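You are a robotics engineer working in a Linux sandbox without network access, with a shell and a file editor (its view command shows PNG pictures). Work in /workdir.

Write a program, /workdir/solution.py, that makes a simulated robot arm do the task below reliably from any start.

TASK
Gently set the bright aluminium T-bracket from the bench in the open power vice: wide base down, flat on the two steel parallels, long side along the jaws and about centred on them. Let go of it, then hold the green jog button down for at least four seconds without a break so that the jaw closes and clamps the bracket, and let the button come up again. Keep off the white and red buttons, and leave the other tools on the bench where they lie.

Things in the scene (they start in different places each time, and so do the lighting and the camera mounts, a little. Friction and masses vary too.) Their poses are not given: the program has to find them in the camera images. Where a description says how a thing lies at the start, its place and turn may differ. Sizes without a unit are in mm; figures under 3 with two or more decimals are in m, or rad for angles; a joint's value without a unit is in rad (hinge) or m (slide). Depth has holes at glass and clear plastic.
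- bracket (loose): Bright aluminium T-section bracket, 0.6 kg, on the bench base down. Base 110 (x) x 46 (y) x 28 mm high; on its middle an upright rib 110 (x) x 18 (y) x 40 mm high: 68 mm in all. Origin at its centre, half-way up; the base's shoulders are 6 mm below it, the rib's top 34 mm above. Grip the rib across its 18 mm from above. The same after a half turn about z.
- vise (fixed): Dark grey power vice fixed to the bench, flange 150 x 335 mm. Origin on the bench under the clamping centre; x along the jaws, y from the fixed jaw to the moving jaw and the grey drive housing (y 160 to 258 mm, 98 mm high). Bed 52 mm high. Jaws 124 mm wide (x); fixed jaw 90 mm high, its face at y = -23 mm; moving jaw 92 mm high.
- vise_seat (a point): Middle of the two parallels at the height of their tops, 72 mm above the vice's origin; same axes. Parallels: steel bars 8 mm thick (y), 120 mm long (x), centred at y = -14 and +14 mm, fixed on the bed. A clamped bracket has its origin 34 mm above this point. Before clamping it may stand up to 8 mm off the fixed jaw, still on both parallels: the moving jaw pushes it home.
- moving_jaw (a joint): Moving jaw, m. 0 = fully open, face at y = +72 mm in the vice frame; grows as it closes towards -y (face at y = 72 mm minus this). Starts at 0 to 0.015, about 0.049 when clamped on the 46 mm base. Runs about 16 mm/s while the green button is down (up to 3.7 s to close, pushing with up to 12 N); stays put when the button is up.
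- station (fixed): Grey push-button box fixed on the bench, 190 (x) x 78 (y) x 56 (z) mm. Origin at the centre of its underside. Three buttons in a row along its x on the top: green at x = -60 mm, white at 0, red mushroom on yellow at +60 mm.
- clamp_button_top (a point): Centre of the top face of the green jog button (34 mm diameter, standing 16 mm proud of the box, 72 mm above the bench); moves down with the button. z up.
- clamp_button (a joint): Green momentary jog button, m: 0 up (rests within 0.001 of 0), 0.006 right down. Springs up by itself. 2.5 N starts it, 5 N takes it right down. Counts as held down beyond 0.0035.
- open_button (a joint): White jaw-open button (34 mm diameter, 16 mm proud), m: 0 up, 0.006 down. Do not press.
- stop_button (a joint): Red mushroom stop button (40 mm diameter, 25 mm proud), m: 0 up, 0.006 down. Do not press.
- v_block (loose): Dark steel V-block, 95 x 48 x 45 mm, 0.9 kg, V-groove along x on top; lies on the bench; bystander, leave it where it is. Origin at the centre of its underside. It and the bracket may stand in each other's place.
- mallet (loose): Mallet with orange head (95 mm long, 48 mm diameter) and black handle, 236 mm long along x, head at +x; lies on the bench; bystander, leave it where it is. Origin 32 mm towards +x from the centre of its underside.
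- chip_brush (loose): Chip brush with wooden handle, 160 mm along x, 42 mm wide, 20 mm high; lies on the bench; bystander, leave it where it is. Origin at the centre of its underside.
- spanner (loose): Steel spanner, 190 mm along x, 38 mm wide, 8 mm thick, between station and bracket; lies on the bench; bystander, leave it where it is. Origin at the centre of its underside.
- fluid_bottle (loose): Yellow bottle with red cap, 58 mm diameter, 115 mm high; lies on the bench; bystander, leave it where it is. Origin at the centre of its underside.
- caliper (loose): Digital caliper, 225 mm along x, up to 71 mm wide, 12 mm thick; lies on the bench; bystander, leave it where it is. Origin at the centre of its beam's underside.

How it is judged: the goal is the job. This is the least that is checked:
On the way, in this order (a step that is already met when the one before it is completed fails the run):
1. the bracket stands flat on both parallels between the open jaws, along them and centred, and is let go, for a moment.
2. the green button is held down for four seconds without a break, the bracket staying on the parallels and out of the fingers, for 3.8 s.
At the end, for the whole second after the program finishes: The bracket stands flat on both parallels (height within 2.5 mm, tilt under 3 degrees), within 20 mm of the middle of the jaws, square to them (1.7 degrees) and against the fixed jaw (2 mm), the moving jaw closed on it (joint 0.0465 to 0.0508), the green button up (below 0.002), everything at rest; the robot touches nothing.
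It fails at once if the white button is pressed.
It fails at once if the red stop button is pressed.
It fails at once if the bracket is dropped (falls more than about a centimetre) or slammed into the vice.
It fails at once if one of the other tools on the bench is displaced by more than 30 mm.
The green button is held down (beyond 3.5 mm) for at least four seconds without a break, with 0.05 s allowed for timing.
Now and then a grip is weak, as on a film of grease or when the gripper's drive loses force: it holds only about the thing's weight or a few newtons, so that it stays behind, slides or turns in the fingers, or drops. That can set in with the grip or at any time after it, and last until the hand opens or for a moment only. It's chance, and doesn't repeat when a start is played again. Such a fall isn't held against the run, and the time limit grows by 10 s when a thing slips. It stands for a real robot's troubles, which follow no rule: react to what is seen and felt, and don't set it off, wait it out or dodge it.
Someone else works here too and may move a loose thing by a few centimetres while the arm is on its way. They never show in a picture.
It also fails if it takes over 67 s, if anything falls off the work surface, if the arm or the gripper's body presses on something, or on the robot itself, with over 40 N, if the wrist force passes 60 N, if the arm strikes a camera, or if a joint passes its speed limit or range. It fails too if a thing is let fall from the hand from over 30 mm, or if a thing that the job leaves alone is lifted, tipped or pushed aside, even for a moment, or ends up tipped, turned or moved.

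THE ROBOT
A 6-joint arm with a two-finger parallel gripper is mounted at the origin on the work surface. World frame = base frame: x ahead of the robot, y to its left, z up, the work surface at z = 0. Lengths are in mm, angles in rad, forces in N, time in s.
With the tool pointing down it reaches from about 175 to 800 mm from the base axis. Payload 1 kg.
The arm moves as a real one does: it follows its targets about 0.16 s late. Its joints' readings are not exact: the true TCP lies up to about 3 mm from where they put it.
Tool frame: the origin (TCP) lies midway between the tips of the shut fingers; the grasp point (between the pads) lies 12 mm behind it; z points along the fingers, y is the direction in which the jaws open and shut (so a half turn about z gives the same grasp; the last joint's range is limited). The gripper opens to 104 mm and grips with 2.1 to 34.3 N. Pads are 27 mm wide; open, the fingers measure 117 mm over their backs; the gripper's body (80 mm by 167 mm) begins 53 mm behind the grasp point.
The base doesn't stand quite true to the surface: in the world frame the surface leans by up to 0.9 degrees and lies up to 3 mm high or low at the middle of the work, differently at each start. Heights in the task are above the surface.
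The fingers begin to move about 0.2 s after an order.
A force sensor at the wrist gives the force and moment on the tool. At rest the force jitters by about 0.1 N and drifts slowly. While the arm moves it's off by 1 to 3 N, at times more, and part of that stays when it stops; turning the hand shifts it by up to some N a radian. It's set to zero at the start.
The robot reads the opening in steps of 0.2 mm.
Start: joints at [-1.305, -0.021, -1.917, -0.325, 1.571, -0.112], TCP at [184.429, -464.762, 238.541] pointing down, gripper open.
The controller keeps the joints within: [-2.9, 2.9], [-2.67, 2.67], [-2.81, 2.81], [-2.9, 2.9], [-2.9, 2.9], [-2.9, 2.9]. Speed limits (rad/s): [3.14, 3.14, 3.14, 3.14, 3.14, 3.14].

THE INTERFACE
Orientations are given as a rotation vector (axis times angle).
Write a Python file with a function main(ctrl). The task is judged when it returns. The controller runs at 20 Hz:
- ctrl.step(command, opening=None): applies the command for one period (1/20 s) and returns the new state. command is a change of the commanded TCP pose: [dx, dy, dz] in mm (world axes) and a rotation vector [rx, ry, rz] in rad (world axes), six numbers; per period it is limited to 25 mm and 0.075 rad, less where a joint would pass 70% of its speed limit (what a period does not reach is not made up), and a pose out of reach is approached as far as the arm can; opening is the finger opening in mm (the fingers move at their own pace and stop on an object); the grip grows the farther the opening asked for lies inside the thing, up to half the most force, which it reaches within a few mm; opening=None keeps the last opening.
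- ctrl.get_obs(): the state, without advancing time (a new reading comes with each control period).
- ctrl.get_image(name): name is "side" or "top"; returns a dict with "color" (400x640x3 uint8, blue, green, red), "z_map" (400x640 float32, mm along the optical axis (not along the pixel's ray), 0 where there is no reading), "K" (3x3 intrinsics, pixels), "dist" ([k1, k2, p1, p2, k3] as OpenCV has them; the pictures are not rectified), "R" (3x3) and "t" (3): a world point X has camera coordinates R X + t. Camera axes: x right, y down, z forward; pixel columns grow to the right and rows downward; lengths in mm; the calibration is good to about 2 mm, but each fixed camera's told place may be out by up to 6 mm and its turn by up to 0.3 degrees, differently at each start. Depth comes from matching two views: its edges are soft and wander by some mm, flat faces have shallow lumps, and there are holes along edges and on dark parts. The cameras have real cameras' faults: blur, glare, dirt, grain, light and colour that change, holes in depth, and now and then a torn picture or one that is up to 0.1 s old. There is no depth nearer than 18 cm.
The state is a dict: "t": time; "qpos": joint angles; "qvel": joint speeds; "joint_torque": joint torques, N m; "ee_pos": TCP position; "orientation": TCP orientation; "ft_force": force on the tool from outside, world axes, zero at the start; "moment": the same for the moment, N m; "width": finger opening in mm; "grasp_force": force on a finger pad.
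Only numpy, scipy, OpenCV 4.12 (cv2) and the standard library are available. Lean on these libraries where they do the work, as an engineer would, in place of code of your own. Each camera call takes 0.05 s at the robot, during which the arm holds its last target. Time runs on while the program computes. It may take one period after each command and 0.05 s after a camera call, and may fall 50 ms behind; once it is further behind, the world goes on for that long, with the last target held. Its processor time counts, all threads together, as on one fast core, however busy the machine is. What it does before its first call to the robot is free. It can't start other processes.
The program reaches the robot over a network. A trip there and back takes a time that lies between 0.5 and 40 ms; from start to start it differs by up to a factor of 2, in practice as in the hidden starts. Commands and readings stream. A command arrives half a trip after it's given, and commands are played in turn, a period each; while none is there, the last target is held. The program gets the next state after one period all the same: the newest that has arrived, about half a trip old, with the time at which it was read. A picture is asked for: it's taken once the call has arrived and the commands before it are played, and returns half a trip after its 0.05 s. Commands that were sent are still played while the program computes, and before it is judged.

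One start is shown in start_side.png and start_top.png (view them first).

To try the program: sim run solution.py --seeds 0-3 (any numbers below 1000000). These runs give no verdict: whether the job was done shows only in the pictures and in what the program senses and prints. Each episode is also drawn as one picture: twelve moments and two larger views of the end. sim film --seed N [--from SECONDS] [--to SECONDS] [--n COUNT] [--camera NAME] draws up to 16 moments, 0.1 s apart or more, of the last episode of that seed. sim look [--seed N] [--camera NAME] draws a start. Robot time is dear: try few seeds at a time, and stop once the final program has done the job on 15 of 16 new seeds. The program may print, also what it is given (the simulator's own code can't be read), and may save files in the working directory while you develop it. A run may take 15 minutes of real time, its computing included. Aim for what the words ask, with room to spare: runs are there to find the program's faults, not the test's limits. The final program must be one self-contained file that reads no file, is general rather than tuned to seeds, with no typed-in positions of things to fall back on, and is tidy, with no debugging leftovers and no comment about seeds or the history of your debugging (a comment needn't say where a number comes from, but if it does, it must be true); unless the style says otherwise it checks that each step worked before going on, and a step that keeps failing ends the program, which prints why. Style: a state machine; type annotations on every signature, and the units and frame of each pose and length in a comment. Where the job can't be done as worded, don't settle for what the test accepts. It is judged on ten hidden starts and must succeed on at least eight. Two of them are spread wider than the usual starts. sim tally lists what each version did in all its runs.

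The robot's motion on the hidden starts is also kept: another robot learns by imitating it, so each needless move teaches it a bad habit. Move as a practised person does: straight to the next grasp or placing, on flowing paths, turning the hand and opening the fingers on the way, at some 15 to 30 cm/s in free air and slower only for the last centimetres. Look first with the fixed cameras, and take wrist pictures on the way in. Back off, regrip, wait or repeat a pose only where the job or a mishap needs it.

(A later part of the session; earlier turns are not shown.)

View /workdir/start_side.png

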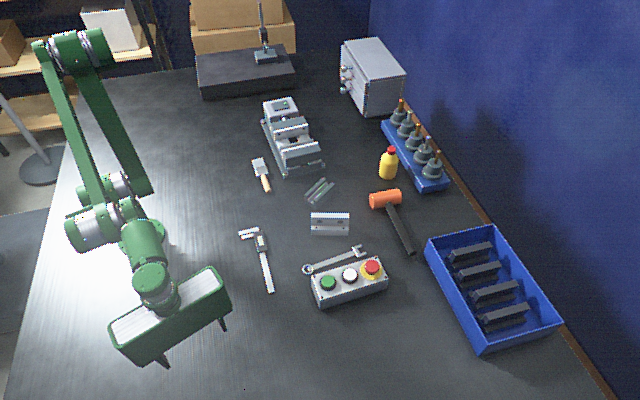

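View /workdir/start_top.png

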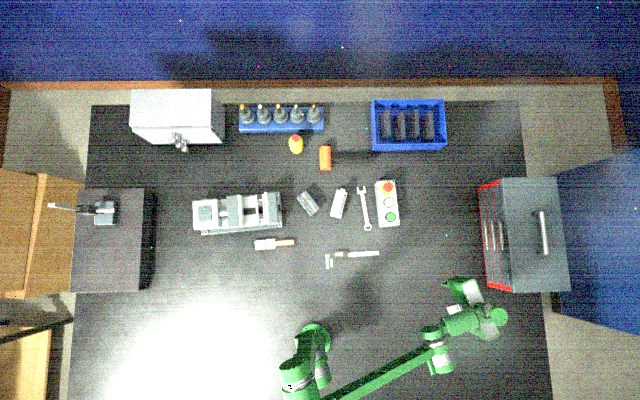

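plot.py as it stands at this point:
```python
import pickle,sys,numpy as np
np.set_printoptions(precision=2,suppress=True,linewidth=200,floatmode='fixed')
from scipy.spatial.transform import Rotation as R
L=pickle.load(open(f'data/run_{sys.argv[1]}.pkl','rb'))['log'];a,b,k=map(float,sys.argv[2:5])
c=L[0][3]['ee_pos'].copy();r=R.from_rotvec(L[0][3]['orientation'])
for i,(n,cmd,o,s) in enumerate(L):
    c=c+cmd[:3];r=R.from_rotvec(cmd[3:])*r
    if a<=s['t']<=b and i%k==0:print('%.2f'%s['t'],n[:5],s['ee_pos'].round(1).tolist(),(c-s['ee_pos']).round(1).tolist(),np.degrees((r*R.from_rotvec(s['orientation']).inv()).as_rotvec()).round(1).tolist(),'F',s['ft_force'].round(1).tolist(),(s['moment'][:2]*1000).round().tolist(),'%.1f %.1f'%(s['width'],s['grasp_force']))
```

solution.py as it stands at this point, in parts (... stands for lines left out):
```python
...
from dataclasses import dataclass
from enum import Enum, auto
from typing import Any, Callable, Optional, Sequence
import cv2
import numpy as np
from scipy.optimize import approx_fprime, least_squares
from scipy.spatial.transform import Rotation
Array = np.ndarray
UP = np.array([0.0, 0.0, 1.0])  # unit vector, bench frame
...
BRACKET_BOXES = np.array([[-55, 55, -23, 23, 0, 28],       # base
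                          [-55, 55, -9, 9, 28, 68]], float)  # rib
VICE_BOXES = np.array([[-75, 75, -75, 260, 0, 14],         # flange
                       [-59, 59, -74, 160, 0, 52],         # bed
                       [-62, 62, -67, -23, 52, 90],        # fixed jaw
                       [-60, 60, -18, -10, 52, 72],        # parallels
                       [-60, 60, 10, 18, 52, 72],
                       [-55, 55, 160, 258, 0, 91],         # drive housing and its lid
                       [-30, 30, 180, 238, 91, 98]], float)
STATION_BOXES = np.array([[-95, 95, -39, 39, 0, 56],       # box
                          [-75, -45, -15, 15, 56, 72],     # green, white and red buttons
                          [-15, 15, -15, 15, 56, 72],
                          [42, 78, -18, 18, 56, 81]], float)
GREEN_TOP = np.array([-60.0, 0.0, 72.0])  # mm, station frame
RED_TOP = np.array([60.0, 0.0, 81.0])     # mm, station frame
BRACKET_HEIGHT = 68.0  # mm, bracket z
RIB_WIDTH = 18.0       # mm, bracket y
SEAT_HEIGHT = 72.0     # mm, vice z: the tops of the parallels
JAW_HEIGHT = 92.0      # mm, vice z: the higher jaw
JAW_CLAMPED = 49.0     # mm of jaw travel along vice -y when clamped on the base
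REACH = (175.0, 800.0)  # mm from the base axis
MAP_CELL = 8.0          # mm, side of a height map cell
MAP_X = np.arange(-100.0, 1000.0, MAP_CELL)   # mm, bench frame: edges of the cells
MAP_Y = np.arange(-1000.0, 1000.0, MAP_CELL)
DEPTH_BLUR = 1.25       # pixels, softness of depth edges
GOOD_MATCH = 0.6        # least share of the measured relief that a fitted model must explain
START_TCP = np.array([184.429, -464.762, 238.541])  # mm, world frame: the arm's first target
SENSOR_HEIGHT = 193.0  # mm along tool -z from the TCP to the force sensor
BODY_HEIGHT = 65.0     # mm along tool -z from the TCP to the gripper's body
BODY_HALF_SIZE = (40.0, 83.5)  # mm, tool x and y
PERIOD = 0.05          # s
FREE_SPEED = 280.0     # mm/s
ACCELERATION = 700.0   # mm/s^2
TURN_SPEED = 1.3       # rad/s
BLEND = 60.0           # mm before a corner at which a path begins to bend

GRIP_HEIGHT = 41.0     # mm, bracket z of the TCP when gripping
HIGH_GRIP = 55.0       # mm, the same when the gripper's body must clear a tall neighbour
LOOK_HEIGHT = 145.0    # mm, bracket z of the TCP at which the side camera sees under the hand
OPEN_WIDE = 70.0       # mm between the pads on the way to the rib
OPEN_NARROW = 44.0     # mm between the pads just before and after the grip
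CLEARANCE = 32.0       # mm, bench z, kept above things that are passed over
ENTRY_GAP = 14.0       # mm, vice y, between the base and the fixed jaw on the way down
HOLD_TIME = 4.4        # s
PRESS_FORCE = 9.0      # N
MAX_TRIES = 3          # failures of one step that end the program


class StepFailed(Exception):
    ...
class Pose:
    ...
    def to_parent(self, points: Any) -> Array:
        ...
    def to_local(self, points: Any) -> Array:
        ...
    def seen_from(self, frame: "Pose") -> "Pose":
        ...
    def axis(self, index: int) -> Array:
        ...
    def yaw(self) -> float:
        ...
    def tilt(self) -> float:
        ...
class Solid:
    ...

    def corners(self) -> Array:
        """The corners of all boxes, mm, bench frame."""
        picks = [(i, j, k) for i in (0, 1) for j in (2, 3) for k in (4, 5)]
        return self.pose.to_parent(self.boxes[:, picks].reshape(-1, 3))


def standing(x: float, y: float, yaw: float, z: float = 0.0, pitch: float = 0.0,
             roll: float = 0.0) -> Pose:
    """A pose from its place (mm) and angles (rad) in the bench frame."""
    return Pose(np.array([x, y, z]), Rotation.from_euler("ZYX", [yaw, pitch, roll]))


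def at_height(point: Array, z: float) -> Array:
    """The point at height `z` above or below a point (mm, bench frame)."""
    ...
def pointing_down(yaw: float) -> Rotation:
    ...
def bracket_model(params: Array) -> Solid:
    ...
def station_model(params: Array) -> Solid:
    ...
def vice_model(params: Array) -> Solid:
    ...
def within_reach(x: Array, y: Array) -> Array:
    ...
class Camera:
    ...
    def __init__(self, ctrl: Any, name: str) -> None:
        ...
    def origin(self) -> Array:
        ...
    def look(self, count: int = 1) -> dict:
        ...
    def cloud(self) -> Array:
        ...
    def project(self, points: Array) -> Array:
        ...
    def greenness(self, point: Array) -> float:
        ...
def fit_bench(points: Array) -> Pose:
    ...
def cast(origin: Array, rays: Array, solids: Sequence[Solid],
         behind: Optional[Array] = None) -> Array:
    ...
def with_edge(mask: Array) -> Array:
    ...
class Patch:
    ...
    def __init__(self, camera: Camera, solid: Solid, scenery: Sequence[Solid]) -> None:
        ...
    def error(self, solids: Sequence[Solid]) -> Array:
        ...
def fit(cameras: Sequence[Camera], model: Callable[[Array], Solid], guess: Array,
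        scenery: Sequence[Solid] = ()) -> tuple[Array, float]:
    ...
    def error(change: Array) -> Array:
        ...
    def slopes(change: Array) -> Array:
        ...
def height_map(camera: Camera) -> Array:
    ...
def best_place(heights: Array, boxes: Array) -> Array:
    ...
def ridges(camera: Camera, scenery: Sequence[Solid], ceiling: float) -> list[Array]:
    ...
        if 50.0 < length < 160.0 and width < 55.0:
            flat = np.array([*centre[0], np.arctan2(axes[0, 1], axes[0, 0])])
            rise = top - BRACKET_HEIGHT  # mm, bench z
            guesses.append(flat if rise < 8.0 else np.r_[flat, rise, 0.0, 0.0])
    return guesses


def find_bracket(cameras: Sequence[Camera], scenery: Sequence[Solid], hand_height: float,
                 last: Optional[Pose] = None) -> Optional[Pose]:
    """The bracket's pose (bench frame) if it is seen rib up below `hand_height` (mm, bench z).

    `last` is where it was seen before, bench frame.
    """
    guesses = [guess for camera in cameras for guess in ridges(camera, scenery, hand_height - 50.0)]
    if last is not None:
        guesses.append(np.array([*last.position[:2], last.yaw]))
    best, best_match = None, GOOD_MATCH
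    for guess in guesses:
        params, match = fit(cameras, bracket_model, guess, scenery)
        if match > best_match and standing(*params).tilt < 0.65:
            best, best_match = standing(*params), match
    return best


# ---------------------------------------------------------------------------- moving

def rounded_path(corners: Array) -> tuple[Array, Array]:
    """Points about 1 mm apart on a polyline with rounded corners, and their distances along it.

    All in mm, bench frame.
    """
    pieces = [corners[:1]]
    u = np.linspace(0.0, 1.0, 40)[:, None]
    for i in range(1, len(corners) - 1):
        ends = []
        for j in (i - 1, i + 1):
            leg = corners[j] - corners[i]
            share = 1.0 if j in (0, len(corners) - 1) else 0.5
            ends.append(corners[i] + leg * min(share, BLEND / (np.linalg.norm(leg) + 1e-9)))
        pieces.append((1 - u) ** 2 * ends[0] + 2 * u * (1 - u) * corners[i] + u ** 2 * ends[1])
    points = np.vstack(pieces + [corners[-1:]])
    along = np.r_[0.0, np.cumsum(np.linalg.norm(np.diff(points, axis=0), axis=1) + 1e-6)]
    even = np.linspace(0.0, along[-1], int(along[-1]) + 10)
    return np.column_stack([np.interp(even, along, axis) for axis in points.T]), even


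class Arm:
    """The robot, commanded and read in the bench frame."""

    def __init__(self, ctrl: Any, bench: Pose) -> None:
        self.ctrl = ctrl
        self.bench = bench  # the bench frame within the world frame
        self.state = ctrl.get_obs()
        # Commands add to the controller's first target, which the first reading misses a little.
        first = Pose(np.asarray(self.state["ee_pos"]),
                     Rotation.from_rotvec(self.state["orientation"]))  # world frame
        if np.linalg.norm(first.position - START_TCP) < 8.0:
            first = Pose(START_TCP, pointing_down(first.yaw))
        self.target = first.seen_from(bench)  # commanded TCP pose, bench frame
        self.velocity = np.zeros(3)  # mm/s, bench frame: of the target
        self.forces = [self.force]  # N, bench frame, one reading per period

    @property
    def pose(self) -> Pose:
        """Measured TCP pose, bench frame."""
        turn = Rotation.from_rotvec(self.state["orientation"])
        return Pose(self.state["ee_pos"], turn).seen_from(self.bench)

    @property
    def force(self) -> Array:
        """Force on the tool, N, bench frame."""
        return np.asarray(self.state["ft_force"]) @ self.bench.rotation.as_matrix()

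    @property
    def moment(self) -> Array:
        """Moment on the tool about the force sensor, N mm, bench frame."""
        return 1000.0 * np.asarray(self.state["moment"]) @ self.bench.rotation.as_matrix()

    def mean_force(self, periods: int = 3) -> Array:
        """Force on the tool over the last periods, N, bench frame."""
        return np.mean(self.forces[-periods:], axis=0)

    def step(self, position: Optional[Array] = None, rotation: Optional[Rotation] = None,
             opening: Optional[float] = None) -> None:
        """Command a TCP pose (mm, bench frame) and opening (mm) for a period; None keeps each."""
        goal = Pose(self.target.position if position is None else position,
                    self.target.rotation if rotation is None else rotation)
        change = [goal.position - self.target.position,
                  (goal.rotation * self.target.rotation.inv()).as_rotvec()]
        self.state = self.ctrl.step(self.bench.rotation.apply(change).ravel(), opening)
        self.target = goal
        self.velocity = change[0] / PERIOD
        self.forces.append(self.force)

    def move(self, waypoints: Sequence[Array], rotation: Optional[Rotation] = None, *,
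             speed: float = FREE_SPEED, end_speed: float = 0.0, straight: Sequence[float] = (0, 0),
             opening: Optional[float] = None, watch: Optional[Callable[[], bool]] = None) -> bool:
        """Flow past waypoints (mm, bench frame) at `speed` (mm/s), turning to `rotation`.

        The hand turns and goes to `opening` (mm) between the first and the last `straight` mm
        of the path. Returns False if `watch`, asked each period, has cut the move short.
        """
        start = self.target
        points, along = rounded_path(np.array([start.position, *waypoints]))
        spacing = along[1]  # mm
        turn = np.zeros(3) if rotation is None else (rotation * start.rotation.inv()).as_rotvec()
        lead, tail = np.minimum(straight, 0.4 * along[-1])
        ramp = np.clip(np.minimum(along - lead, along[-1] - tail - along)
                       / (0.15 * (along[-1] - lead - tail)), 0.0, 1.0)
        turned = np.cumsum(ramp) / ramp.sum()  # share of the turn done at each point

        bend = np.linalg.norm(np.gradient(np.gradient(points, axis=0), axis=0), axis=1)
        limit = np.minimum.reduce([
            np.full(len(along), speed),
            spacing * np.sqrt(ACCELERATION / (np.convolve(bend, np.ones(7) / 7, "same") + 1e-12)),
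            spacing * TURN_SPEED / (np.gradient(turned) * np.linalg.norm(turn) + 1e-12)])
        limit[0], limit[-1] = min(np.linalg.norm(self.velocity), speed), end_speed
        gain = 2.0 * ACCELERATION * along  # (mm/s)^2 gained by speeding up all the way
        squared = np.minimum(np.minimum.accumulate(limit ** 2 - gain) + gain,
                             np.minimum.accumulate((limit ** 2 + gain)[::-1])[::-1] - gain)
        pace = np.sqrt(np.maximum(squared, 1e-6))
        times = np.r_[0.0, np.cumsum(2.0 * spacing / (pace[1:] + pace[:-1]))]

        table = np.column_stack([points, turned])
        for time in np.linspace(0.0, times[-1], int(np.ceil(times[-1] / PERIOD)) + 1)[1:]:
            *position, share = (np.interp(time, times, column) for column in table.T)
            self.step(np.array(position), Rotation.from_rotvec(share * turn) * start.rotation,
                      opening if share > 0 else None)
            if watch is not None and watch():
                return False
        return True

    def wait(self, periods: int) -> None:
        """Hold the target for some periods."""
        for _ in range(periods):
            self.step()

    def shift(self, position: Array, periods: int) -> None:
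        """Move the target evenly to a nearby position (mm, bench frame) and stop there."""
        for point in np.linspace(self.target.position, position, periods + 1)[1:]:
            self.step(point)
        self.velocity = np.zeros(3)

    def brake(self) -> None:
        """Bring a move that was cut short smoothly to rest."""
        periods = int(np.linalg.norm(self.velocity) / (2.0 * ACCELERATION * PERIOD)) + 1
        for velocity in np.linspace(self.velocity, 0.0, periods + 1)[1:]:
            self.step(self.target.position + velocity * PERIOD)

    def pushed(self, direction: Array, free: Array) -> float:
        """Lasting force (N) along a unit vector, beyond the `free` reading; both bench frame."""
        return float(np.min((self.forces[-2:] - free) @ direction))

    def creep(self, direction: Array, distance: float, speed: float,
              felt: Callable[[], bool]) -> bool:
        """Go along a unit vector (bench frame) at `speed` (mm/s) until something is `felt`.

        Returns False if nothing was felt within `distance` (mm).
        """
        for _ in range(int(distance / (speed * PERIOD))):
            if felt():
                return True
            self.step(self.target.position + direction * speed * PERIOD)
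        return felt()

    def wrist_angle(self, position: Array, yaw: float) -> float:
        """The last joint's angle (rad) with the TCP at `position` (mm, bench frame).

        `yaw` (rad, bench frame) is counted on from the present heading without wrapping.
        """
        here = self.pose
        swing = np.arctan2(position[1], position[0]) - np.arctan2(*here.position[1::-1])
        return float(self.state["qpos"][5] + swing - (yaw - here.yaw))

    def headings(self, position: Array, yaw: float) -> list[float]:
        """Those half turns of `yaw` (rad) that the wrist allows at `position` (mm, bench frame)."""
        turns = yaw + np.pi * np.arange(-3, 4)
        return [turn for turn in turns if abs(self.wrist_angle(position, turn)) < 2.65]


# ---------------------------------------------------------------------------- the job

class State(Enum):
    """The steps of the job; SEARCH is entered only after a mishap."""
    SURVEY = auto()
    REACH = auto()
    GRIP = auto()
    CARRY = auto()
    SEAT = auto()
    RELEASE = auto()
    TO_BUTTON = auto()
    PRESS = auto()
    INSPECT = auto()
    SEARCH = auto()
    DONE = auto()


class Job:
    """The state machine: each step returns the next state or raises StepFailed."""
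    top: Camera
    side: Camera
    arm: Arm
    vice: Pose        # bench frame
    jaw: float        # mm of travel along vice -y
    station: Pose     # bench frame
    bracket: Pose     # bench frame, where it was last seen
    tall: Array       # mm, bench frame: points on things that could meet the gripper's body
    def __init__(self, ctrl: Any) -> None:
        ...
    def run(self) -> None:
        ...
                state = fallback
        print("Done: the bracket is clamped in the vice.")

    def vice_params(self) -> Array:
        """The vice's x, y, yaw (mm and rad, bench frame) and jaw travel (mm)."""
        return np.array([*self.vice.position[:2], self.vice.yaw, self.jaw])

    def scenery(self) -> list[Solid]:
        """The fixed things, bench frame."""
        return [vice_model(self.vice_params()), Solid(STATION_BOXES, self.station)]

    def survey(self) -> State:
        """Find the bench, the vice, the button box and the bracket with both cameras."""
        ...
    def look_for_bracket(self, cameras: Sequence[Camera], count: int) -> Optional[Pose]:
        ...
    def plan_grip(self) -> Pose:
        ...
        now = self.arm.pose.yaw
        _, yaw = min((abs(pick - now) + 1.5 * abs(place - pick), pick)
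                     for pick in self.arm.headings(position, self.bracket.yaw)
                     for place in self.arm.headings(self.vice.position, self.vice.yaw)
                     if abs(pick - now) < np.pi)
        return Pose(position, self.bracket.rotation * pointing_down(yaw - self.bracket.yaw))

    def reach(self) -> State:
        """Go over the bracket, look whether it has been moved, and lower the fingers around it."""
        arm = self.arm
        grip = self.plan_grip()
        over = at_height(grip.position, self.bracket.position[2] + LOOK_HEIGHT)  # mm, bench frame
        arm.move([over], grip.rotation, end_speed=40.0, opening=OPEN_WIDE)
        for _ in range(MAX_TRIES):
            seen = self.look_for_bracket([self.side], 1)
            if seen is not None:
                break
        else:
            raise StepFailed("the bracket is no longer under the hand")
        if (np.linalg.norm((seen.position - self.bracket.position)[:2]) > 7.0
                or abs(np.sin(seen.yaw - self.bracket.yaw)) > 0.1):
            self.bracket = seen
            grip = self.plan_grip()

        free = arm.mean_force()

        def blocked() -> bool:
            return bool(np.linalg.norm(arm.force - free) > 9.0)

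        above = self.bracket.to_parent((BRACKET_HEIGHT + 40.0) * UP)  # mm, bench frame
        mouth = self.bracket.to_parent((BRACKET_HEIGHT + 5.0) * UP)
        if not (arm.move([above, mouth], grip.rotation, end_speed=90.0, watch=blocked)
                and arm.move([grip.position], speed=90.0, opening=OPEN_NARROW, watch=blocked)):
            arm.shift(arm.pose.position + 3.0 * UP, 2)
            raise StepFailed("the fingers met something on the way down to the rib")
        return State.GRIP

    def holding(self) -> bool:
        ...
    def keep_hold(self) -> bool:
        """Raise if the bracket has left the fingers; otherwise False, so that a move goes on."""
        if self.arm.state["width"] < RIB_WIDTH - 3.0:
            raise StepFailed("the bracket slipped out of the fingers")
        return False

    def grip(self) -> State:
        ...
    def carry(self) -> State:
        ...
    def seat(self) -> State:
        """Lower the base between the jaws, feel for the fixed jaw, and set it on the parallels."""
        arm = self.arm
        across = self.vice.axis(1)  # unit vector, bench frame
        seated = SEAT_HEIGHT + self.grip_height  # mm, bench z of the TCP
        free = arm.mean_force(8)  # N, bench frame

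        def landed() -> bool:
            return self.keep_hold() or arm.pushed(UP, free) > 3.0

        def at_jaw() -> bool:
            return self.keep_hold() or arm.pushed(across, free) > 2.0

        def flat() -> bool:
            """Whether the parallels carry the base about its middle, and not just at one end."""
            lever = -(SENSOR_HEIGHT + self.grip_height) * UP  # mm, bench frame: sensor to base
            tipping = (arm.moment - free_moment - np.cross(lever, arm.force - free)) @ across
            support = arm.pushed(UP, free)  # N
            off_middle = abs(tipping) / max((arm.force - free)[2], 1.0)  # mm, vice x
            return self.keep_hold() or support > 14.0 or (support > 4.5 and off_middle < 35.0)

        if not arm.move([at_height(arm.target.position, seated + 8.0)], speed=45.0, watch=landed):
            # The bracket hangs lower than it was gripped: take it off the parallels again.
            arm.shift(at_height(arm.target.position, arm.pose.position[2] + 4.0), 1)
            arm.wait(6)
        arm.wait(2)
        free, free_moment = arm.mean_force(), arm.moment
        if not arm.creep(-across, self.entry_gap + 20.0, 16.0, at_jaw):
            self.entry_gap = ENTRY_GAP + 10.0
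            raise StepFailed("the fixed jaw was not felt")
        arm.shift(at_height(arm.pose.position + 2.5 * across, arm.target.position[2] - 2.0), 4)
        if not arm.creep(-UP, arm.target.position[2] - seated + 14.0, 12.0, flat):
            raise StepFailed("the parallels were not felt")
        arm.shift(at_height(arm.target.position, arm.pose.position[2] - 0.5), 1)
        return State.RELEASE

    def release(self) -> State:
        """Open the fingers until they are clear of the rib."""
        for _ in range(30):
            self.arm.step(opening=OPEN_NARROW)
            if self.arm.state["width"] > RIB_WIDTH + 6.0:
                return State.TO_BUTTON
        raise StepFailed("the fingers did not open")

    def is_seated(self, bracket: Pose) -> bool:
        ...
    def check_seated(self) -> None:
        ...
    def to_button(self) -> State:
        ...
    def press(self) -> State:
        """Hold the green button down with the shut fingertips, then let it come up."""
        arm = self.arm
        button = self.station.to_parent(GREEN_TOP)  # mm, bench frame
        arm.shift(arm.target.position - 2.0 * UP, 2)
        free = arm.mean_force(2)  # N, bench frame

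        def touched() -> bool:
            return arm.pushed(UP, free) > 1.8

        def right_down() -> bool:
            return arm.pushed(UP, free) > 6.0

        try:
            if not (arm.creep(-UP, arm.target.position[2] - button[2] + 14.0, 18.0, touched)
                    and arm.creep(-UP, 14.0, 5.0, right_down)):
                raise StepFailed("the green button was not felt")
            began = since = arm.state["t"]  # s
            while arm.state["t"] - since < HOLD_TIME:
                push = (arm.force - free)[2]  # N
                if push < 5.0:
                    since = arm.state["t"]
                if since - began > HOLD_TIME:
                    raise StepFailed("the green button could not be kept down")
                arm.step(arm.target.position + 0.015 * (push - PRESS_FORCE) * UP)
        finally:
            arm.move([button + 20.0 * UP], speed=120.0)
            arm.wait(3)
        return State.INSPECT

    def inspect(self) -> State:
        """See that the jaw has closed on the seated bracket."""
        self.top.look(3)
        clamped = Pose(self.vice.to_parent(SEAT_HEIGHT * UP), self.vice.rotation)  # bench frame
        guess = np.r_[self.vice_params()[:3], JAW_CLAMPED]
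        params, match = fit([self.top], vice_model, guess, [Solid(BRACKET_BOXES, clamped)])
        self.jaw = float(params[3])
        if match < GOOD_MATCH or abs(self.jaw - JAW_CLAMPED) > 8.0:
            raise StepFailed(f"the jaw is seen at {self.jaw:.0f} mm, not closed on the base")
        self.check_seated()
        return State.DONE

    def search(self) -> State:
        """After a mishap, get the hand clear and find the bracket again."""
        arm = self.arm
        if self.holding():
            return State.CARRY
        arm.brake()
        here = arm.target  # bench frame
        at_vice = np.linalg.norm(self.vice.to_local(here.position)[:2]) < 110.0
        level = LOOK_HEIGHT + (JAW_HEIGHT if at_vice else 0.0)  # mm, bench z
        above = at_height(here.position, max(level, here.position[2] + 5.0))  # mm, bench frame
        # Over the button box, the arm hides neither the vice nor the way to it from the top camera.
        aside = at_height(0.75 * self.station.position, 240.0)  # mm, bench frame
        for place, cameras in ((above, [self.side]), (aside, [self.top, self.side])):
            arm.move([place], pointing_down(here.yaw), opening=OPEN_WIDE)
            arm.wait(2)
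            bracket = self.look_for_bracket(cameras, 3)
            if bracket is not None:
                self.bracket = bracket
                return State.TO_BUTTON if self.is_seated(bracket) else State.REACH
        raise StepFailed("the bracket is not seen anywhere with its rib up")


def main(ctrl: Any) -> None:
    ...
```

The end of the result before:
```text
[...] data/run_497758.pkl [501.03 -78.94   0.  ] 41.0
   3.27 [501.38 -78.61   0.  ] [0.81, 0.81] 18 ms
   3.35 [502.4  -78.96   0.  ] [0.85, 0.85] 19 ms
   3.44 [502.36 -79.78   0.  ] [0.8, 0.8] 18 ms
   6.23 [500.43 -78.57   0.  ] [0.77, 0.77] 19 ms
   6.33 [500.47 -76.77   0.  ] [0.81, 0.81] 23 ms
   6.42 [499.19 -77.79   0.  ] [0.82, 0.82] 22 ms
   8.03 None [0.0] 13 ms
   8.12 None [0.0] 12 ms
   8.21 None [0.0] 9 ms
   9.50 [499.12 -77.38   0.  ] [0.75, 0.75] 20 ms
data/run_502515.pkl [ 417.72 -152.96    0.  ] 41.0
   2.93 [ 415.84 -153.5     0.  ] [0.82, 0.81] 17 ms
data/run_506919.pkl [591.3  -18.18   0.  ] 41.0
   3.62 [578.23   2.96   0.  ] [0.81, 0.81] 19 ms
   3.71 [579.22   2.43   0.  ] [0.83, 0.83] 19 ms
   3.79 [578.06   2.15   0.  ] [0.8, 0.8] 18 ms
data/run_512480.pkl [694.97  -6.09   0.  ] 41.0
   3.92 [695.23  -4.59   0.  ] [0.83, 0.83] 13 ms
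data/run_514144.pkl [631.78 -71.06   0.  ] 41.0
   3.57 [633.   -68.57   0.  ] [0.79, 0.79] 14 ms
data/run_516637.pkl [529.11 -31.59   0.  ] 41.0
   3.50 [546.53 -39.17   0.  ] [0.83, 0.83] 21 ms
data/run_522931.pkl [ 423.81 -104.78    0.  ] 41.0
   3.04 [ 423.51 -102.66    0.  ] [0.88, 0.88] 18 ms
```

```bash
cd /workdir; python3 - <<'E'
exec(open('off2.py').read().split("for p in")[0])
for p in sorted(glob.glob('data/run*'))[:5]:
    c=C(pickle.load(open(p,'rb')));j=S.Job(c);j.survey();cl=j.top.cloud()
    n,l=cv2.connectedComponents(((cl[...,2]>30)&(cl[...,0]<830)&(cl[...,0]>300)&(abs(cl[...,1])<350)).astype(np.uint8))
    for k in range(1,n):
        P=cl[l==k]
        if 100<len(P)<600:
            m,a=cv2.PCACompute(P[:,:2].astype(float),None);gs=np.array([*m[0],np.arctan2(a[0,1],a[0,0])])
            print(m[0],P[:,2].max().round(),[round(f(cs,S.bracket_model,gs)[1],2) for cs in([j.side],[j.top,j.side])])
E
cat > inj.py <<'E'

_st=_C.step;_n=[0]
def _step(s,c,o=None):
    k=int(abs([i for i in _L['img'] if i[1]=='side'][0][2]['t'][0]*1000));j=_J[0]
    if _cur[0] in('carry','seat'):
        y=j.vice.to_local(j.arm.pose.position)[1]
        y0,op,n={514144:(-235,26,3),502515:(-25,26,3),516637:(-200,18.0,2),522931:(-85,26,3)}[k]
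        if y>y0 and _n[0]<=n:
            _n[0]+=1;o=op if _n[0]<=n else 0.0
    return _st(s,c,o)
_C.step=_step
E
cat solution.py devtail.py inj.py > devinj.py; sim run devinj.py --seeds 0-2;  sim run devinj.py --seeds 4
```

```text
[ 791.38 -299.05] 68.0 [0.37, 0.31]
[771.88 -78.29] 51.0 [-0.01, 0.02]
[727.55  47.88] 118.0 [0.35, 0.29]
[582.88 -33.61] 70.0 [0.81, 0.77]
[ 491.19 -139.66] 47.0 [0.28, 0.29]
[ 791.2 -298.2] 69.0 [0.37, 0.33]
[776.29 -92.43] 52.0 [-0.04, -0.05]
[739.13  42.54] 113.0 [0.35, 0.27]
[ 651.12 -146.58] 45.0 [0.23, 0.26]
[ 567.43 -334.  ] 86.0 [0.3, 0.33]
[499.24 -78.46] 68.0 [0.82, 0.83]
[773.8   67.26] 115.0 [0.36, 0.22]
[ 788.12 -299.13] 67.0 [0.16, 0.3]
[749.57 -63.8 ] 53.0 [-0.07, 0.02]
[ 418.49 -150.09] 70.0 [0.85, 0.82]
[ 791.78 -300.62] 66.0 [0.37, 0.23]
[753.88   3.72] 116.0 [-0.33, -0.37]
[740.52 -82.25] 50.0 [0.14, 0.28]
[594.38 -17.69] 71.0 [0.82, 0.79]
[ 789.54 -301.45] 64.0 [0.36, 0.36]
[764.73  90.64] 114.0 [0.29, 0.04]
[ 764.75 -123.86] 50.0 [-0.03, 0.02]
[691.16  -7.02] 68.0 [0.83, 0.82]
[ 425.28 -145.64] 46.0 [0.28, 0.28]
seed 0: ran (20.91 s, 0.57 s of it while the program computed)
  peaks (forces smoothed over 0.04 s; joint_speed as a share of its limit): {'wrist_N': 16.33, 'joint_speed': 0.3}
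  printed:
    0.00 survey 
          ['top', 'side'] bracket_model [631.78 -71.06   1.34] 0.79 
          ['top', 'side'] bracket_model [ 260.02 -711.92    0.03  148.55   -0.14    0.65] 0.42 [   8.66 -940.55  148.55]
          ['top', 'side'] bracket_model [631.79 -71.09   1.34] 0.79 
    0.97 reach 
          ['side'] bracket_model [632.13 -68.73   1.34] 0.76 
          ['side'] bracket_model [632.2  -68.92   1.35] 0.76 
    4.51 grip 
    5.21 carry 
    7.41 seat 
    10.21 release [  1.99   1.43 135.23]
    10.51 to_button 
          ['top'] bracket_model [457.71 208.77  -0.2   72.02  -0.01   0.02] 0.85 [ 1.12  1.09 72.02]
    13.03 press 
    19.23 inspect 
          ['top'] vice_model [456.39 207.91  -0.23  47.53] 0.87 
          ['top'] bracket_model [455.19 205.14  -0.2   68.72   0.02  -0.04] 0.86 [-0.55 -3.   68.72]
    Done: the bracket is clamped in the vice.
    log 514144
seed 1: ran (15.92 s, 0.78 s of it while the program computed)
  peaks (forces smoothed over 0.04 s; joint_speed as a share of its limit): {'wrist_N': 8.55, 'joint_speed': 0.38}
  printed:
    0.00 survey 
          ['top', 'side'] bracket_model [ 417.72 -152.96    1.39] 0.82 
          ['top', 'side'] bracket_model [ 417.62 -152.92    1.38] 0.82 
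    0.99 reach 
          ['side'] bracket_model [ 416.18 -153.1     1.39] 0.82 
          ['side'] bracket_model [ 416.2  -152.73    1.4 ] 0.82 
    3.84 grip 
    4.54 carry 
    6.74 seat 
    SEAT failed: the bracket slipped out of the fingers
    7.39 search 
          ['side'] bracket_model [437.09 693.72   0.17] 0.45 
          ['side'] bracket_model [ 419.13 -155.      1.48] -10.89 
          ['top', 'side'] bracket_model [488.31 170.93  -0.07  70.41   0.02  -0.85] 0.87 [ 2.77 25.68 70.41]
          ['top', 'side'] bracket_model [ 265.3  -715.98   -0.02  141.72   -0.1     0.54] 0.49 [-124.15 -879.99  141.72]
          ['top', 'side'] bracket_model [ 391.81 -141.61    1.53] -9.49 
    SEARCH failed: the bracket is not seen anywhere with its rib up
    11.44 search 
          ['side'] bracket_model [ 417.72 -152.96    1.39] 0.00 
          ['top', 'side'] bracket_model [487.37 170.77  -0.08  70.2    0.02  -0.84] 0.87 [ 1.85 25.41 70.2 ]
          ['top', 'side'] bracket_model [ 264.41 -711.91   -0.09  145.56    0.02    0.59] 0.45 [-125.48 -876.04  145.56]
          ['top', 'side'] bracket_model [ 394.72 -143.28    1.47] -5.94 
    SEARCH failed: the bracket is not seen anywhere with its rib up
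    12.99 search 
          ['side'] bracket_model [ 417.72 -152.96    1.39] 0.00 
          ['top', 'side'] bracket_model [ 393.14 -142.34    1.52] -7.47 
    SEARCH failed: the bracket is not seen anywhere with its rib up
    Giving up: SEARCH has failed 3 times.
    log 502515
seed 2: ran (21.39 s, 0.54 s of it while the program computed)
  peaks (forces smoothed over 0.04 s; joint_speed as a share of its limit): {'wrist_N': 18.99, 'joint_speed': 0.5}; upsets: ['bracket was moved 19 mm at 2.9 s']
  printed:
    0.00 survey 
          ['top', 'side'] bracket_model [529.11 -31.59   0.75] 0.85 
          ['top', 'side'] bracket_model [ 265.47 -712.17    0.11  146.6    -0.15    0.65] 0.45 [-211.27 -977.23  146.6 ]
          ['top', 'side'] bracket_model [529.29 -31.43   0.75] 0.85 
    1.02 reach 
          ['side'] bracket_model [548.59 -38.44   0.79] 0.82 
          ['side'] bracket_model [548.28 -38.82   0.79] 0.82 
    4.42 grip 
    5.12 carry 
    7.17 seat 
    10.12 release [  1.89  -0.04 114.42]
    10.42 to_button 
          ['top'] bracket_model [474.48 269.3   -0.    76.85   0.07   0.05] 0.80 [-5.33  4.89 76.85]
    13.36 press 
    19.66 inspect 
          ['top'] vice_model [481.05 263.57  -0.    45.11] 0.87 
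          ['top'] bracket_model [479.4  265.5    0.01  72.45  -0.01  -0.04] 0.85 [-0.4   1.1  72.45]
    Done: the bracket is clamped in the vice.
    log 516637
seed 0 drawn, picture: /workdir/pics/film_17_0.png
seed 1 drawn, picture: /workdir/pics/film_17_1.png
seed 2 drawn, picture: /workdir/pics/film_17_2.png
3 run
seed 4: stopped at 16.68 s: the force at the wrist passed 60 N (16.68 s, 0.45 s of it while the program computed)
  peaks (forces smoothed over 0.04 s; joint_speed as a share of its limit): {'wrist_N': 62.69, 'joint_speed': 0.55}
  printed:
    0.00 survey 
          ['top', 'side'] bracket_model [ 423.66 -104.76    0.26] 0.85 
          ['top', 'side'] bracket_model [728.28  84.07   1.29  26.77   0.61   0.06] 0.26 [161.19 -43.21  26.77]
          ['top', 'side'] bracket_model [ 423.72 -104.81    0.26] 0.85 
    0.97 reach 
          ['side'] bracket_model [ 423.64 -104.92    0.29] 0.87 
          ['side'] bracket_model [ 423.57 -104.72    0.29] 0.87 
    3.98 grip 
    4.67 carry 
    6.62 seat 
    SEAT failed: the bracket slipped out of the fingers
    7.12 search 
          ['side'] bracket_model [279.46 675.9   -0.21  20.19  -0.12   0.12] 0.73 [-322.11  520.8    20.19]
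          ['side'] bracket_model [ 424.99 -103.93    0.27] -12.13 
    8.25 reach 
          ['side'] bracket_model [562.83 218.52  -0.01  70.54   0.2    0.71] 0.76 [-11.98  81.14  70.54]
          ['side'] bracket_model [286.71 693.75  -0.08] 0.27 
          ['side'] bracket_model [569.97 205.91  -0.09  56.78   0.15   0.26] 0.61 [-4.1  68.97 56.78]
          ['side'] bracket_model [274.09 709.43  -0.18] 0.10 
    REACH failed: the fingers met something on the way down to the rib
    13.94 search 
          ['side'] bracket_model [569.64 198.93  -0.08] 0.73 
    15.22 reach 
          ['side'] bracket_model [569.26 200.8   -0.04] 0.72 
          ['side'] bracket_model [569.46 200.73  -0.03] 0.72 
    log 522931
seed 4 drawn, picture: /workdir/pics/film_18_4.png
1 run
```

```bash
cd /workdir; cat > crop.py <<'E'
import pickle,sys,numpy as np,cv2
out=[]
for a in sys.argv[1:]:
    k,t,c=a.split(':');L=pickle.load(open(f'data/run_{k}.pkl','rb'));im=min((i for i in L['img'] if i[1]==c),key=lambda i:abs(i[0]-float(t)))[2]
    p=im['K']@(im['R']@np.r_[L['vice'][0],L['vice'][1]-20,80]+im['t']);u,v=(p[:2]/p[2]).astype(int)
    out.append(cv2.resize(im['color'][v-60:v+60,u-60:u+60],None,fx=4,fy=4,interpolation=cv2.INTER_CUBIC))
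cv2.imwrite('v.png',np.hstack(out))
E
python3 crop.py 502515:8.3:side 502515:11:top 522931:8.1:side 522931:15:side; python3 plot.py 522931 13.3 14.1 2 | tr -d ,; python3 plot.py 522931 16.2 17 1 | tr -d ,; python3 plot.py 522931 6 7.2 2 | tr -d ,
```

View /workdir/v.png

```text
13.39 reach [571.9 195.6 153.1] [6.6 -9.3 -19.1] [0.5 0.9 0.4] F [2.5 -1.0 -0.7] [-195.0 -179.0] 70.0 0.0
13.49 reach [577.3 187.3 145.2] [0.8 0.5 -22.6] [0.3 0.7 0.3] F [2.7 -1.8 -0.5] [-189.0 -171.0] 70.0 0.0
13.59 reach [580.5 185.1 135.9] [-3.4 5.0 -21.3] [0.1 0.7 0.2] F [2.7 -1.3 -0.7] [-177.0 -181.0] 70.0 0.0
13.69 reach [580.5 185.8 126.1] [-4.6 6.6 -19.5] [0.1 0.6 0.1] F [2.7 -1.0 -0.7] [-172.0 -162.0] 70.0 0.0
13.79 reach [579.4 188.0 117.2] [-4.6 6.6 -18.6] [0.0 0.6 0.1] F [2.5 -2.0 -1.0] [-171.0 -163.0] 62.1 0.0
13.89 reach [581.4 194.1 114.9] [-5.4 0.2 -9.9] [-0.8 1.3 -0.0] F [-0.6 -3.2 13.5] [593.0 560.0] 46.6 7.2
13.99 searc [583.7 196.1 114.9] [-6.0 -3.1 0.2] [-1.1 2.0 0.0] F [-0.9 -2.8 15.2] [914.0 546.0] 44.3 8.1
14.09 searc [581.3 195.4 115.8] [-3.6 -2.4 2.5] [-0.6 1.1 0.1] F [5.2 -0.5 3.0] [209.0 -457.0] 44.1 2.0
16.22 reach [571.8 199.6 143.3] [-2.8 1.1 -24.6] [-0.0 0.7 -0.1] F [2.6 -1.1 0.3] [-23.0 -92.0] 70.0 0.0
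16.27 reach [571.5 200.5 139.3] [-2.6 0.2 -30.2] [-0.1 0.7 -0.2] F [2.4 -1.3 0.4] [-14.0 -81.0] 70.0 0.0
16.32 reach [571.4 200.5 133.8] [-2.6 0.2 -35.4] [-0.1 0.7 -0.2] F [2.8 -1.4 0.3] [-22.0 -87.0] 70.0 0.0
16.37 reach [571.4 200.0 126.8] [-2.8 0.8 -38.0] [-0.0 0.7 -0.2] F [2.9 -1.1 0.0] [-26.0 -92.0] 70.0 0.0
16.42 reach [571.4 199.9 118.5] [-2.8 0.8 -37.8] [-0.0 0.7 -0.2] F [2.5 -0.7 0.5] [-20.0 -96.0] 70.0 0.0
16.47 reach [571.1 199.9 109.3] [-2.6 0.8 -35.0] [-0.0 0.6 -0.2] F [1.9 -1.3 0.3] [-17.0 -104.0] 70.0 0.0
16.52 reach [570.8 199.9 99.9] [-2.3 0.8 -30.7] [0.0 0.5 -0.2] F [2.6 -1.4 -0.0] [-14.0 -99.0] 70.0 0.0
16.57 reach [571.2 200.1 93.2] [-2.8 0.6 -27.9] [-0.2 0.7 -0.7] F [-16.9 -12.9 28.9] [-843.0 3757.0] 70.0 13.3
16.62 reach [575.0 200.0 92.7] [-6.1 1.3 -13.3] [-0.8 1.4 -0.2] F [-7.3 -7.5 17.7] [150.0 2101.0] 70.0 6.5
6.03 carry [488.1 9.7 160.6] [28.2 48.7 1.3] [-0.1 -0.2 -3.8] F [3.0 -1.6 -5.4] [-23.0 -124.0] 17.9 17.1
6.12 carry [502.0 33.7 160.4] [28.2 48.9 1.3] [-0.0 -0.2 -3.8] F [2.6 -1.5 -6.2] [-25.0 -119.0] 17.9 17.1
6.22 carry [515.9 57.7 160.2] [28.2 49.0 1.3] [0.0 -0.2 -3.7] F [3.7 -0.5 -5.4] [-20.0 -117.0] 17.9 17.1
6.33 carry [529.9 81.7 160.0] [26.8 46.8 -1.0] [0.1 -0.2 -3.0] F [2.2 -0.9 -6.0] [-29.0 -125.0] 17.9 17.1
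6.42 carry [543.5 105.5 159.2] [21.7 38.0 -6.0] [0.1 -0.1 -1.7] F [3.0 -1.0 -6.6] [-8.0 -160.0] 17.9 17.1
6.53 carry [556.1 128.9 158.8] [13.4 22.2 -13.9] [-0.2 0.3 -0.9] F [3.5 0.6 0.3] [143.0 -112.0] 23.1 0.0
6.62 carry [564.6 142.4 154.3] [5.7 10.3 -17.0] [0.0 0.5 -0.5] F [3.1 -0.7 0.2] [-17.0 -126.0] 25.2 0.0
6.72 seat [568.5 149.9 146.4] [1.9 2.7 5.3] [-0.1 0.4 -0.4] F [2.6 -0.2 -0.2] [-0.0 -117.0] 7.3 0.0
6.83 seat [569.4 151.3 142.5] [1.1 1.3 9.2] [-0.0 0.2 -0.2] F [1.8 -1.1 -1.0] [-31.0 -20.0] 0.9 0.0
6.92 seat [572.0 151.2 149.7] [-1.5 1.5 2.0] [0.1 0.5 -0.2] F [3.4 -0.6 0.7] [-14.0 -114.0] 0.5 0.0
7.03 seat [572.4 151.1 152.9] [-2.0 1.6 -1.2] [0.1 0.5 -0.2] F [2.7 -1.3 0.1] [-45.0 -103.0] 0.5 0.0
7.12 seat [572.2 151.2 153.5] [-1.8 1.4 -1.8] [0.1 0.5 -0.2] F [2.9 -1.3 -0.2] [-20.0 -104.0] 0.5 0.0
```

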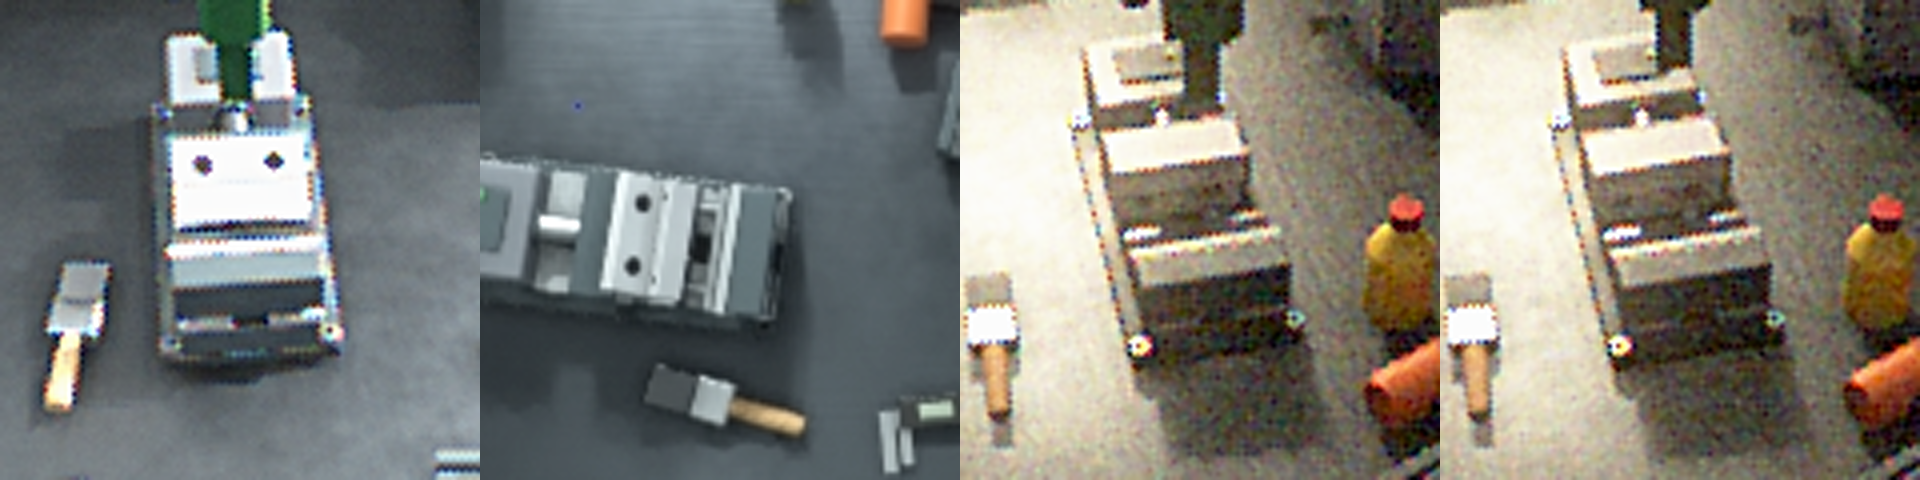

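```bash
cd /workdir; python3 - <<'E'
exec(open('ed.py').read())
rep('''

def standing(''','''
    def contains(self, points: Array) -> bool:
        """Whether any of the points (mm, bench frame) lies inside."""
        local = self.pose.to_local(points)[:, None]
        return bool(((local > self.boxes[:, ::2]) & (local < self.boxes[:, 1::2])).all(-1).any())


def standing(''')
between("def find_bracket(","# ------",'''def find_bracket(cameras: Sequence[Camera], scenery: Sequence[Solid], hand_height: float,
                 last: Optional[Pose] = None) -> Optional[Pose]:
    """The bracket's pose (bench frame) if it is seen rib up below `hand_height` (mm, bench z).

    It is looked for near its `last` known pose (bench frame), or else anywhere on the bench.
    """
    guesses = [guess for camera in cameras for guess in ridges(camera, scenery, hand_height - 50.0)]
    if last is None:
        guesses = [guess[:3] for guess in guesses if standing(*guess).position[2] < 15.0]
    else:
        guesses = [guess for guess in guesses if np.hypot(*guess[:2] - last.position[:2]) < 180.0]
        guesses.append(np.array([*last.position[:2], last.yaw]))
    most_tilt = 0.65 if len(cameras) > 1 else 0.15  # rad; one view can mistake a toppled bracket
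    best, best_match = None, GOOD_MATCH
    for guess in guesses:
        params, match = fit(cameras, bracket_model, guess, scenery)
        pose = standing(*params)
        core = pose.to_parent([[-40, 0, 12], [0, 0, 12], [40, 0, 12]])  # mm, well inside the base
        if (match > best_match and pose.tilt < most_tilt
                and not any(solid.contains(core) for solid in scenery)):
            best, best_match = pose, match
    return best


''')
between("        for _ in range(MAX_TRIES):\n            seen","        free = arm.mean_force()\n",'''        if self.bracket.position[2] < 10.0 and self.bracket.tilt < 0.1:
            self.confirm_bracket()
            grip = self.plan_grip()
''')
rep('''        free = arm.mean_force()

''','''        free = arm.mean_force()  # N, bench frame

''')
rep("    def reach(self)",'''    def confirm_bracket(self) -> None:
        """Look under the hand until a sighting of the bracket agrees with the one before it."""
        for _ in range(4):
            seen = self.look_for_bracket([self.side], 1)
            if seen is None:
                continue
            change = seen.seen_from(self.bracket)  # mm and rad, bracket frame
            if np.hypot(*change.position[:2]) < 7.0 and abs(np.sin(change.yaw)) < 0.1:
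                return
            self.bracket = seen
        raise StepFailed("the bracket is not seen at rest under the hand")

    def reach(self)''')
rep("(BRACKET_HEIGHT + 5.0) * UP)","(BRACKET_HEIGHT + 10.0) * UP)  # mm, bench frame")
rep("end_speed=90.0","end_speed=80.0");rep("speed=90.0","speed=80.0")
rep('''            raise StepFailed("the bracket slipped''','''            self.bracket = standing(*self.arm.pose.position[:2], self.arm.pose.yaw)
            raise StepFailed("the bracket slipped''')
rep('''            if self.arm.state["width"] > RIB_WIDTH + 6.0:
''','''            if self.arm.state["width"] > RIB_WIDTH + 6.0:
                self.bracket = self.clamped_pose()
''')
rep('''        clamped = Pose(self.vice.to_parent(SEAT_HEIGHT * UP), self.vice.rotation)  # bench frame
''','''        bracket = Solid(BRACKET_BOXES, self.clamped_pose())
''');rep("[Solid(BRACKET_BOXES, clamped)]","[bracket]")
rep("    def scenery(",'''    def clamped_pose(self) -> Pose:
        """Where the bracket stands when it is clamped, bench frame."""
        return Pose(self.vice.to_parent(SEAT_HEIGHT * UP), self.vice.rotation)

    def scenery(''')
rep("where it was last seen\n","where it was last seen or felt\n")
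rep("ENTRY_GAP = 14.0 ","ENTRY_GAP = 12.0 ")
rep("        if not arm.move([at_height(arm.target.position, seated + 8.0)], speed=45.0, watch=landed):","""        between_jaws = at_height(arm.target.position - 6.0 * across, seated + 8.0)  # mm, bench
        if not arm.move([between_jaws], speed=45.0, watch=landed):""")
rep("self.entry_gap + 20.0, 16.0","self.entry_gap + 12.0, 14.0")
rep('''        try:
            if not (arm.creep(-UP, arm.target.position[2] - button[2] + 14.0, 18.0, touched)
                    and arm.creep(-UP, 14.0, 5.0, right_down)):
                raise StepFailed("the green button was not felt")
''','''        try:
            lowest = button[2] - 15.0  # mm, bench z: just above the box
            for speed, felt in ((18.0, touched), (5.0, right_down)):  # mm/s
                if not arm.creep(-UP, arm.target.position[2] - lowest, speed, felt):
                    raise StepFailed("the green button was not felt")
''')
rep('''        for place, cameras in ((above, [self.side]), (aside, [self.top, self.side])):
''','''        views = [(above, [self.side]), (aside, [self.top, self.side])]
        for place, cameras in views[1:] if np.allclose(here.position, aside) else views:
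''')
save()
E
cat solution.py devtail.py > dev.py; sim run dev.py --seeds 8-15 | grep -v drawn | grep -vE "^ +\['(top', ')?side'\]|^ +[0-9.]+ (survey|reach|grip|carry|seat|to_button|press|inspect)"
```

```text
seed 8: ran (21.06 s, 0.43 s of it while the program computed)
  peaks (forces smoothed over 0.04 s; joint_speed as a share of its limit): {'wrist_N': 13.46, 'joint_speed': 0.32}; upsets: ['bracket was moved 16 mm at 2.6 s']
  printed:
    9.57 release [  2.2    6.11 113.43]
          ['top'] bracket_model [489.94 162.98   0.13  71.82  -0.04  -0.03] 0.83 [ 0.15  2.6  71.82]
          ['top'] vice_model [489.7  160.13   0.13  46.03] 0.87 
          ['top'] bracket_model [492.96 160.61   0.13  70.96  -0.06  -0.05] 0.87 [ 2.83 -0.14 70.96]
    Done: the bracket is clamped in the vice.
    log 532454
seed 9: ran (21.25 s, 0.6 s of it while the program computed)
  peaks (forces smoothed over 0.04 s; joint_speed as a share of its limit): {'wrist_N': 13.44, 'joint_speed': 0.21}; upsets: ['bracket was moved 22 mm at 2.6 s']
  printed:
    10.05 release [  2.48  -5.4  112.62]
          ['top'] bracket_model [526.36 165.82   0.03  71.14  -0.02  -0.01] 0.85 [ 4.01  2.55 71.14]
          ['top'] vice_model [522.59 162.35   0.07  46.94] 0.85 
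          ['top'] bracket_model [524.58 164.82   0.04  71.23   0.06  -0.01] 0.85 [ 2.16  1.69 71.23]
    Done: the bracket is clamped in the vice.
    log 509156
seed 10: ran (20.84 s, 0.44 s of it while the program computed)
  peaks (forces smoothed over 0.04 s; joint_speed as a share of its limit): {'wrist_N': 15.31, 'joint_speed': 0.21}
  printed:
    9.61 release [  1.71   0.04 112.09]
          ['top'] bracket_model [499.5  162.41  -0.2   71.83  -0.01  -0.01] 0.86 [ 0.58  2.02 71.83]
          ['top'] vice_model [498.92 160.46  -0.15  46.79] 0.87 
          ['top'] bracket_model [498.13 163.32  -0.17  73.1   -0.02   0.07] 0.86 [-0.92  2.7  73.1 ]
    Done: the bracket is clamped in the vice.
    log 535285
seed 11: ran (20.83 s, 0.43 s of it while the program computed)
  peaks (forces smoothed over 0.04 s; joint_speed as a share of its limit): {'wrist_N': 16.17, 'joint_speed': 0.2}
  printed:
    9.53 release [  1.79   4.02 113.  ]
          ['top'] bracket_model [509.17 184.09  -0.19  71.98  -0.04  -0.02] 0.81 [ 1.78  1.71 71.98]
          ['top'] vice_model [506.93 183.58  -0.2   47.21] 0.85 
          ['top'] bracket_model [508.89 181.5   -0.2   70.98  -0.01   0.01] 0.85 [ 2.03 -0.89 70.98]
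    Done: the bracket is clamped in the vice.
    log 527641
seed 12: ran (21.31 s, 0.46 s of it while the program computed)
  peaks (forces smoothed over 0.04 s; joint_speed as a share of its limit): {'wrist_N': 16.62, 'joint_speed': 0.21}
  printed:
    10.23 release [  1.63  -3.78 112.69]
          ['top'] bracket_model [472.53 236.04   0.1   69.4   -0.09  -0.05] 0.82 [ 5.54  0.45 69.4 ]
          ['top'] vice_model [467.48 234.72   0.12  46.16] 0.87 
          ['top'] bracket_model [470.84 233.17   0.13  68.18  -0.04  -0.09] 0.81 [ 3.51 -2.19 68.18]
    Done: the bracket is clamped in the vice.
    log 507251
seed 13: ran (21.21 s, 0.48 s of it while the program computed)
  peaks (forces smoothed over 0.04 s; joint_speed as a share of its limit): {'wrist_N': 16.56, 'joint_speed': 0.22}; upsets: ['bracket was moved 32 mm at 2.4 s']
  printed:
    9.94 release [  1.99  -0.28 112.77]
          ['top'] bracket_model [527.27 176.89  -0.07  70.93  -0.03  -0.05] 0.84 [ 2.05  0.56 70.93]
          ['top'] vice_model [525.01 175.78  -0.1   45.98] 0.87 
          ['top'] bracket_model [529.13 176.97  -0.07  70.51  -0.06   0.01] 0.86 [ 3.88  0.82 70.51]
    Done: the bracket is clamped in the vice.
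    log 512291
seed 14: ran (20.91 s, 0.48 s of it while the program computed)
  peaks (forces smoothed over 0.04 s; joint_speed as a share of its limit): {'wrist_N': 13.34, 'joint_speed': 0.4}
  printed:
    9.81 release [  1.5   -1.47 113.03]
          ['top'] bracket_model [506.08 100.29   0.15  68.33  -0.03  -0.06] 0.84 [-1.9   1.61 68.33]
          ['top'] vice_model [508.    99.6    0.16  47.14] 0.87 
          ['top'] bracket_model [506.1   99.55   0.19  69.47  -0.05  -0.03] 0.87 [-1.99  0.88 69.47]
    Done: the bracket is clamped in the vice.
    log 526282
seed 15: ran (24.58 s, 0.4 s of it while the program computed)
  peaks (forces smoothed over 0.04 s; joint_speed as a share of its limit): {'wrist_N': 14.99, 'joint_speed': 0.2}
  printed:
    CARRY failed: the bracket slipped out of the fingers
    5.72 search 
    13.00 release [  1.45   4.81 113.02]
          ['top'] bracket_model [550.68 251.71  -0.18  70.13   0.01  -0.05] 0.81 [ 6.15  2.35 70.13]
          ['top'] vice_model [544.81 250.11  -0.19  46.36] 0.88 
          ['top'] bracket_model [548.86 250.89  -0.17  70.55   0.03   0.  ] 0.87 [ 4.53  1.19 70.55]
    Done: the bracket is clamped in the vice.
    log 523590
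8 run
```

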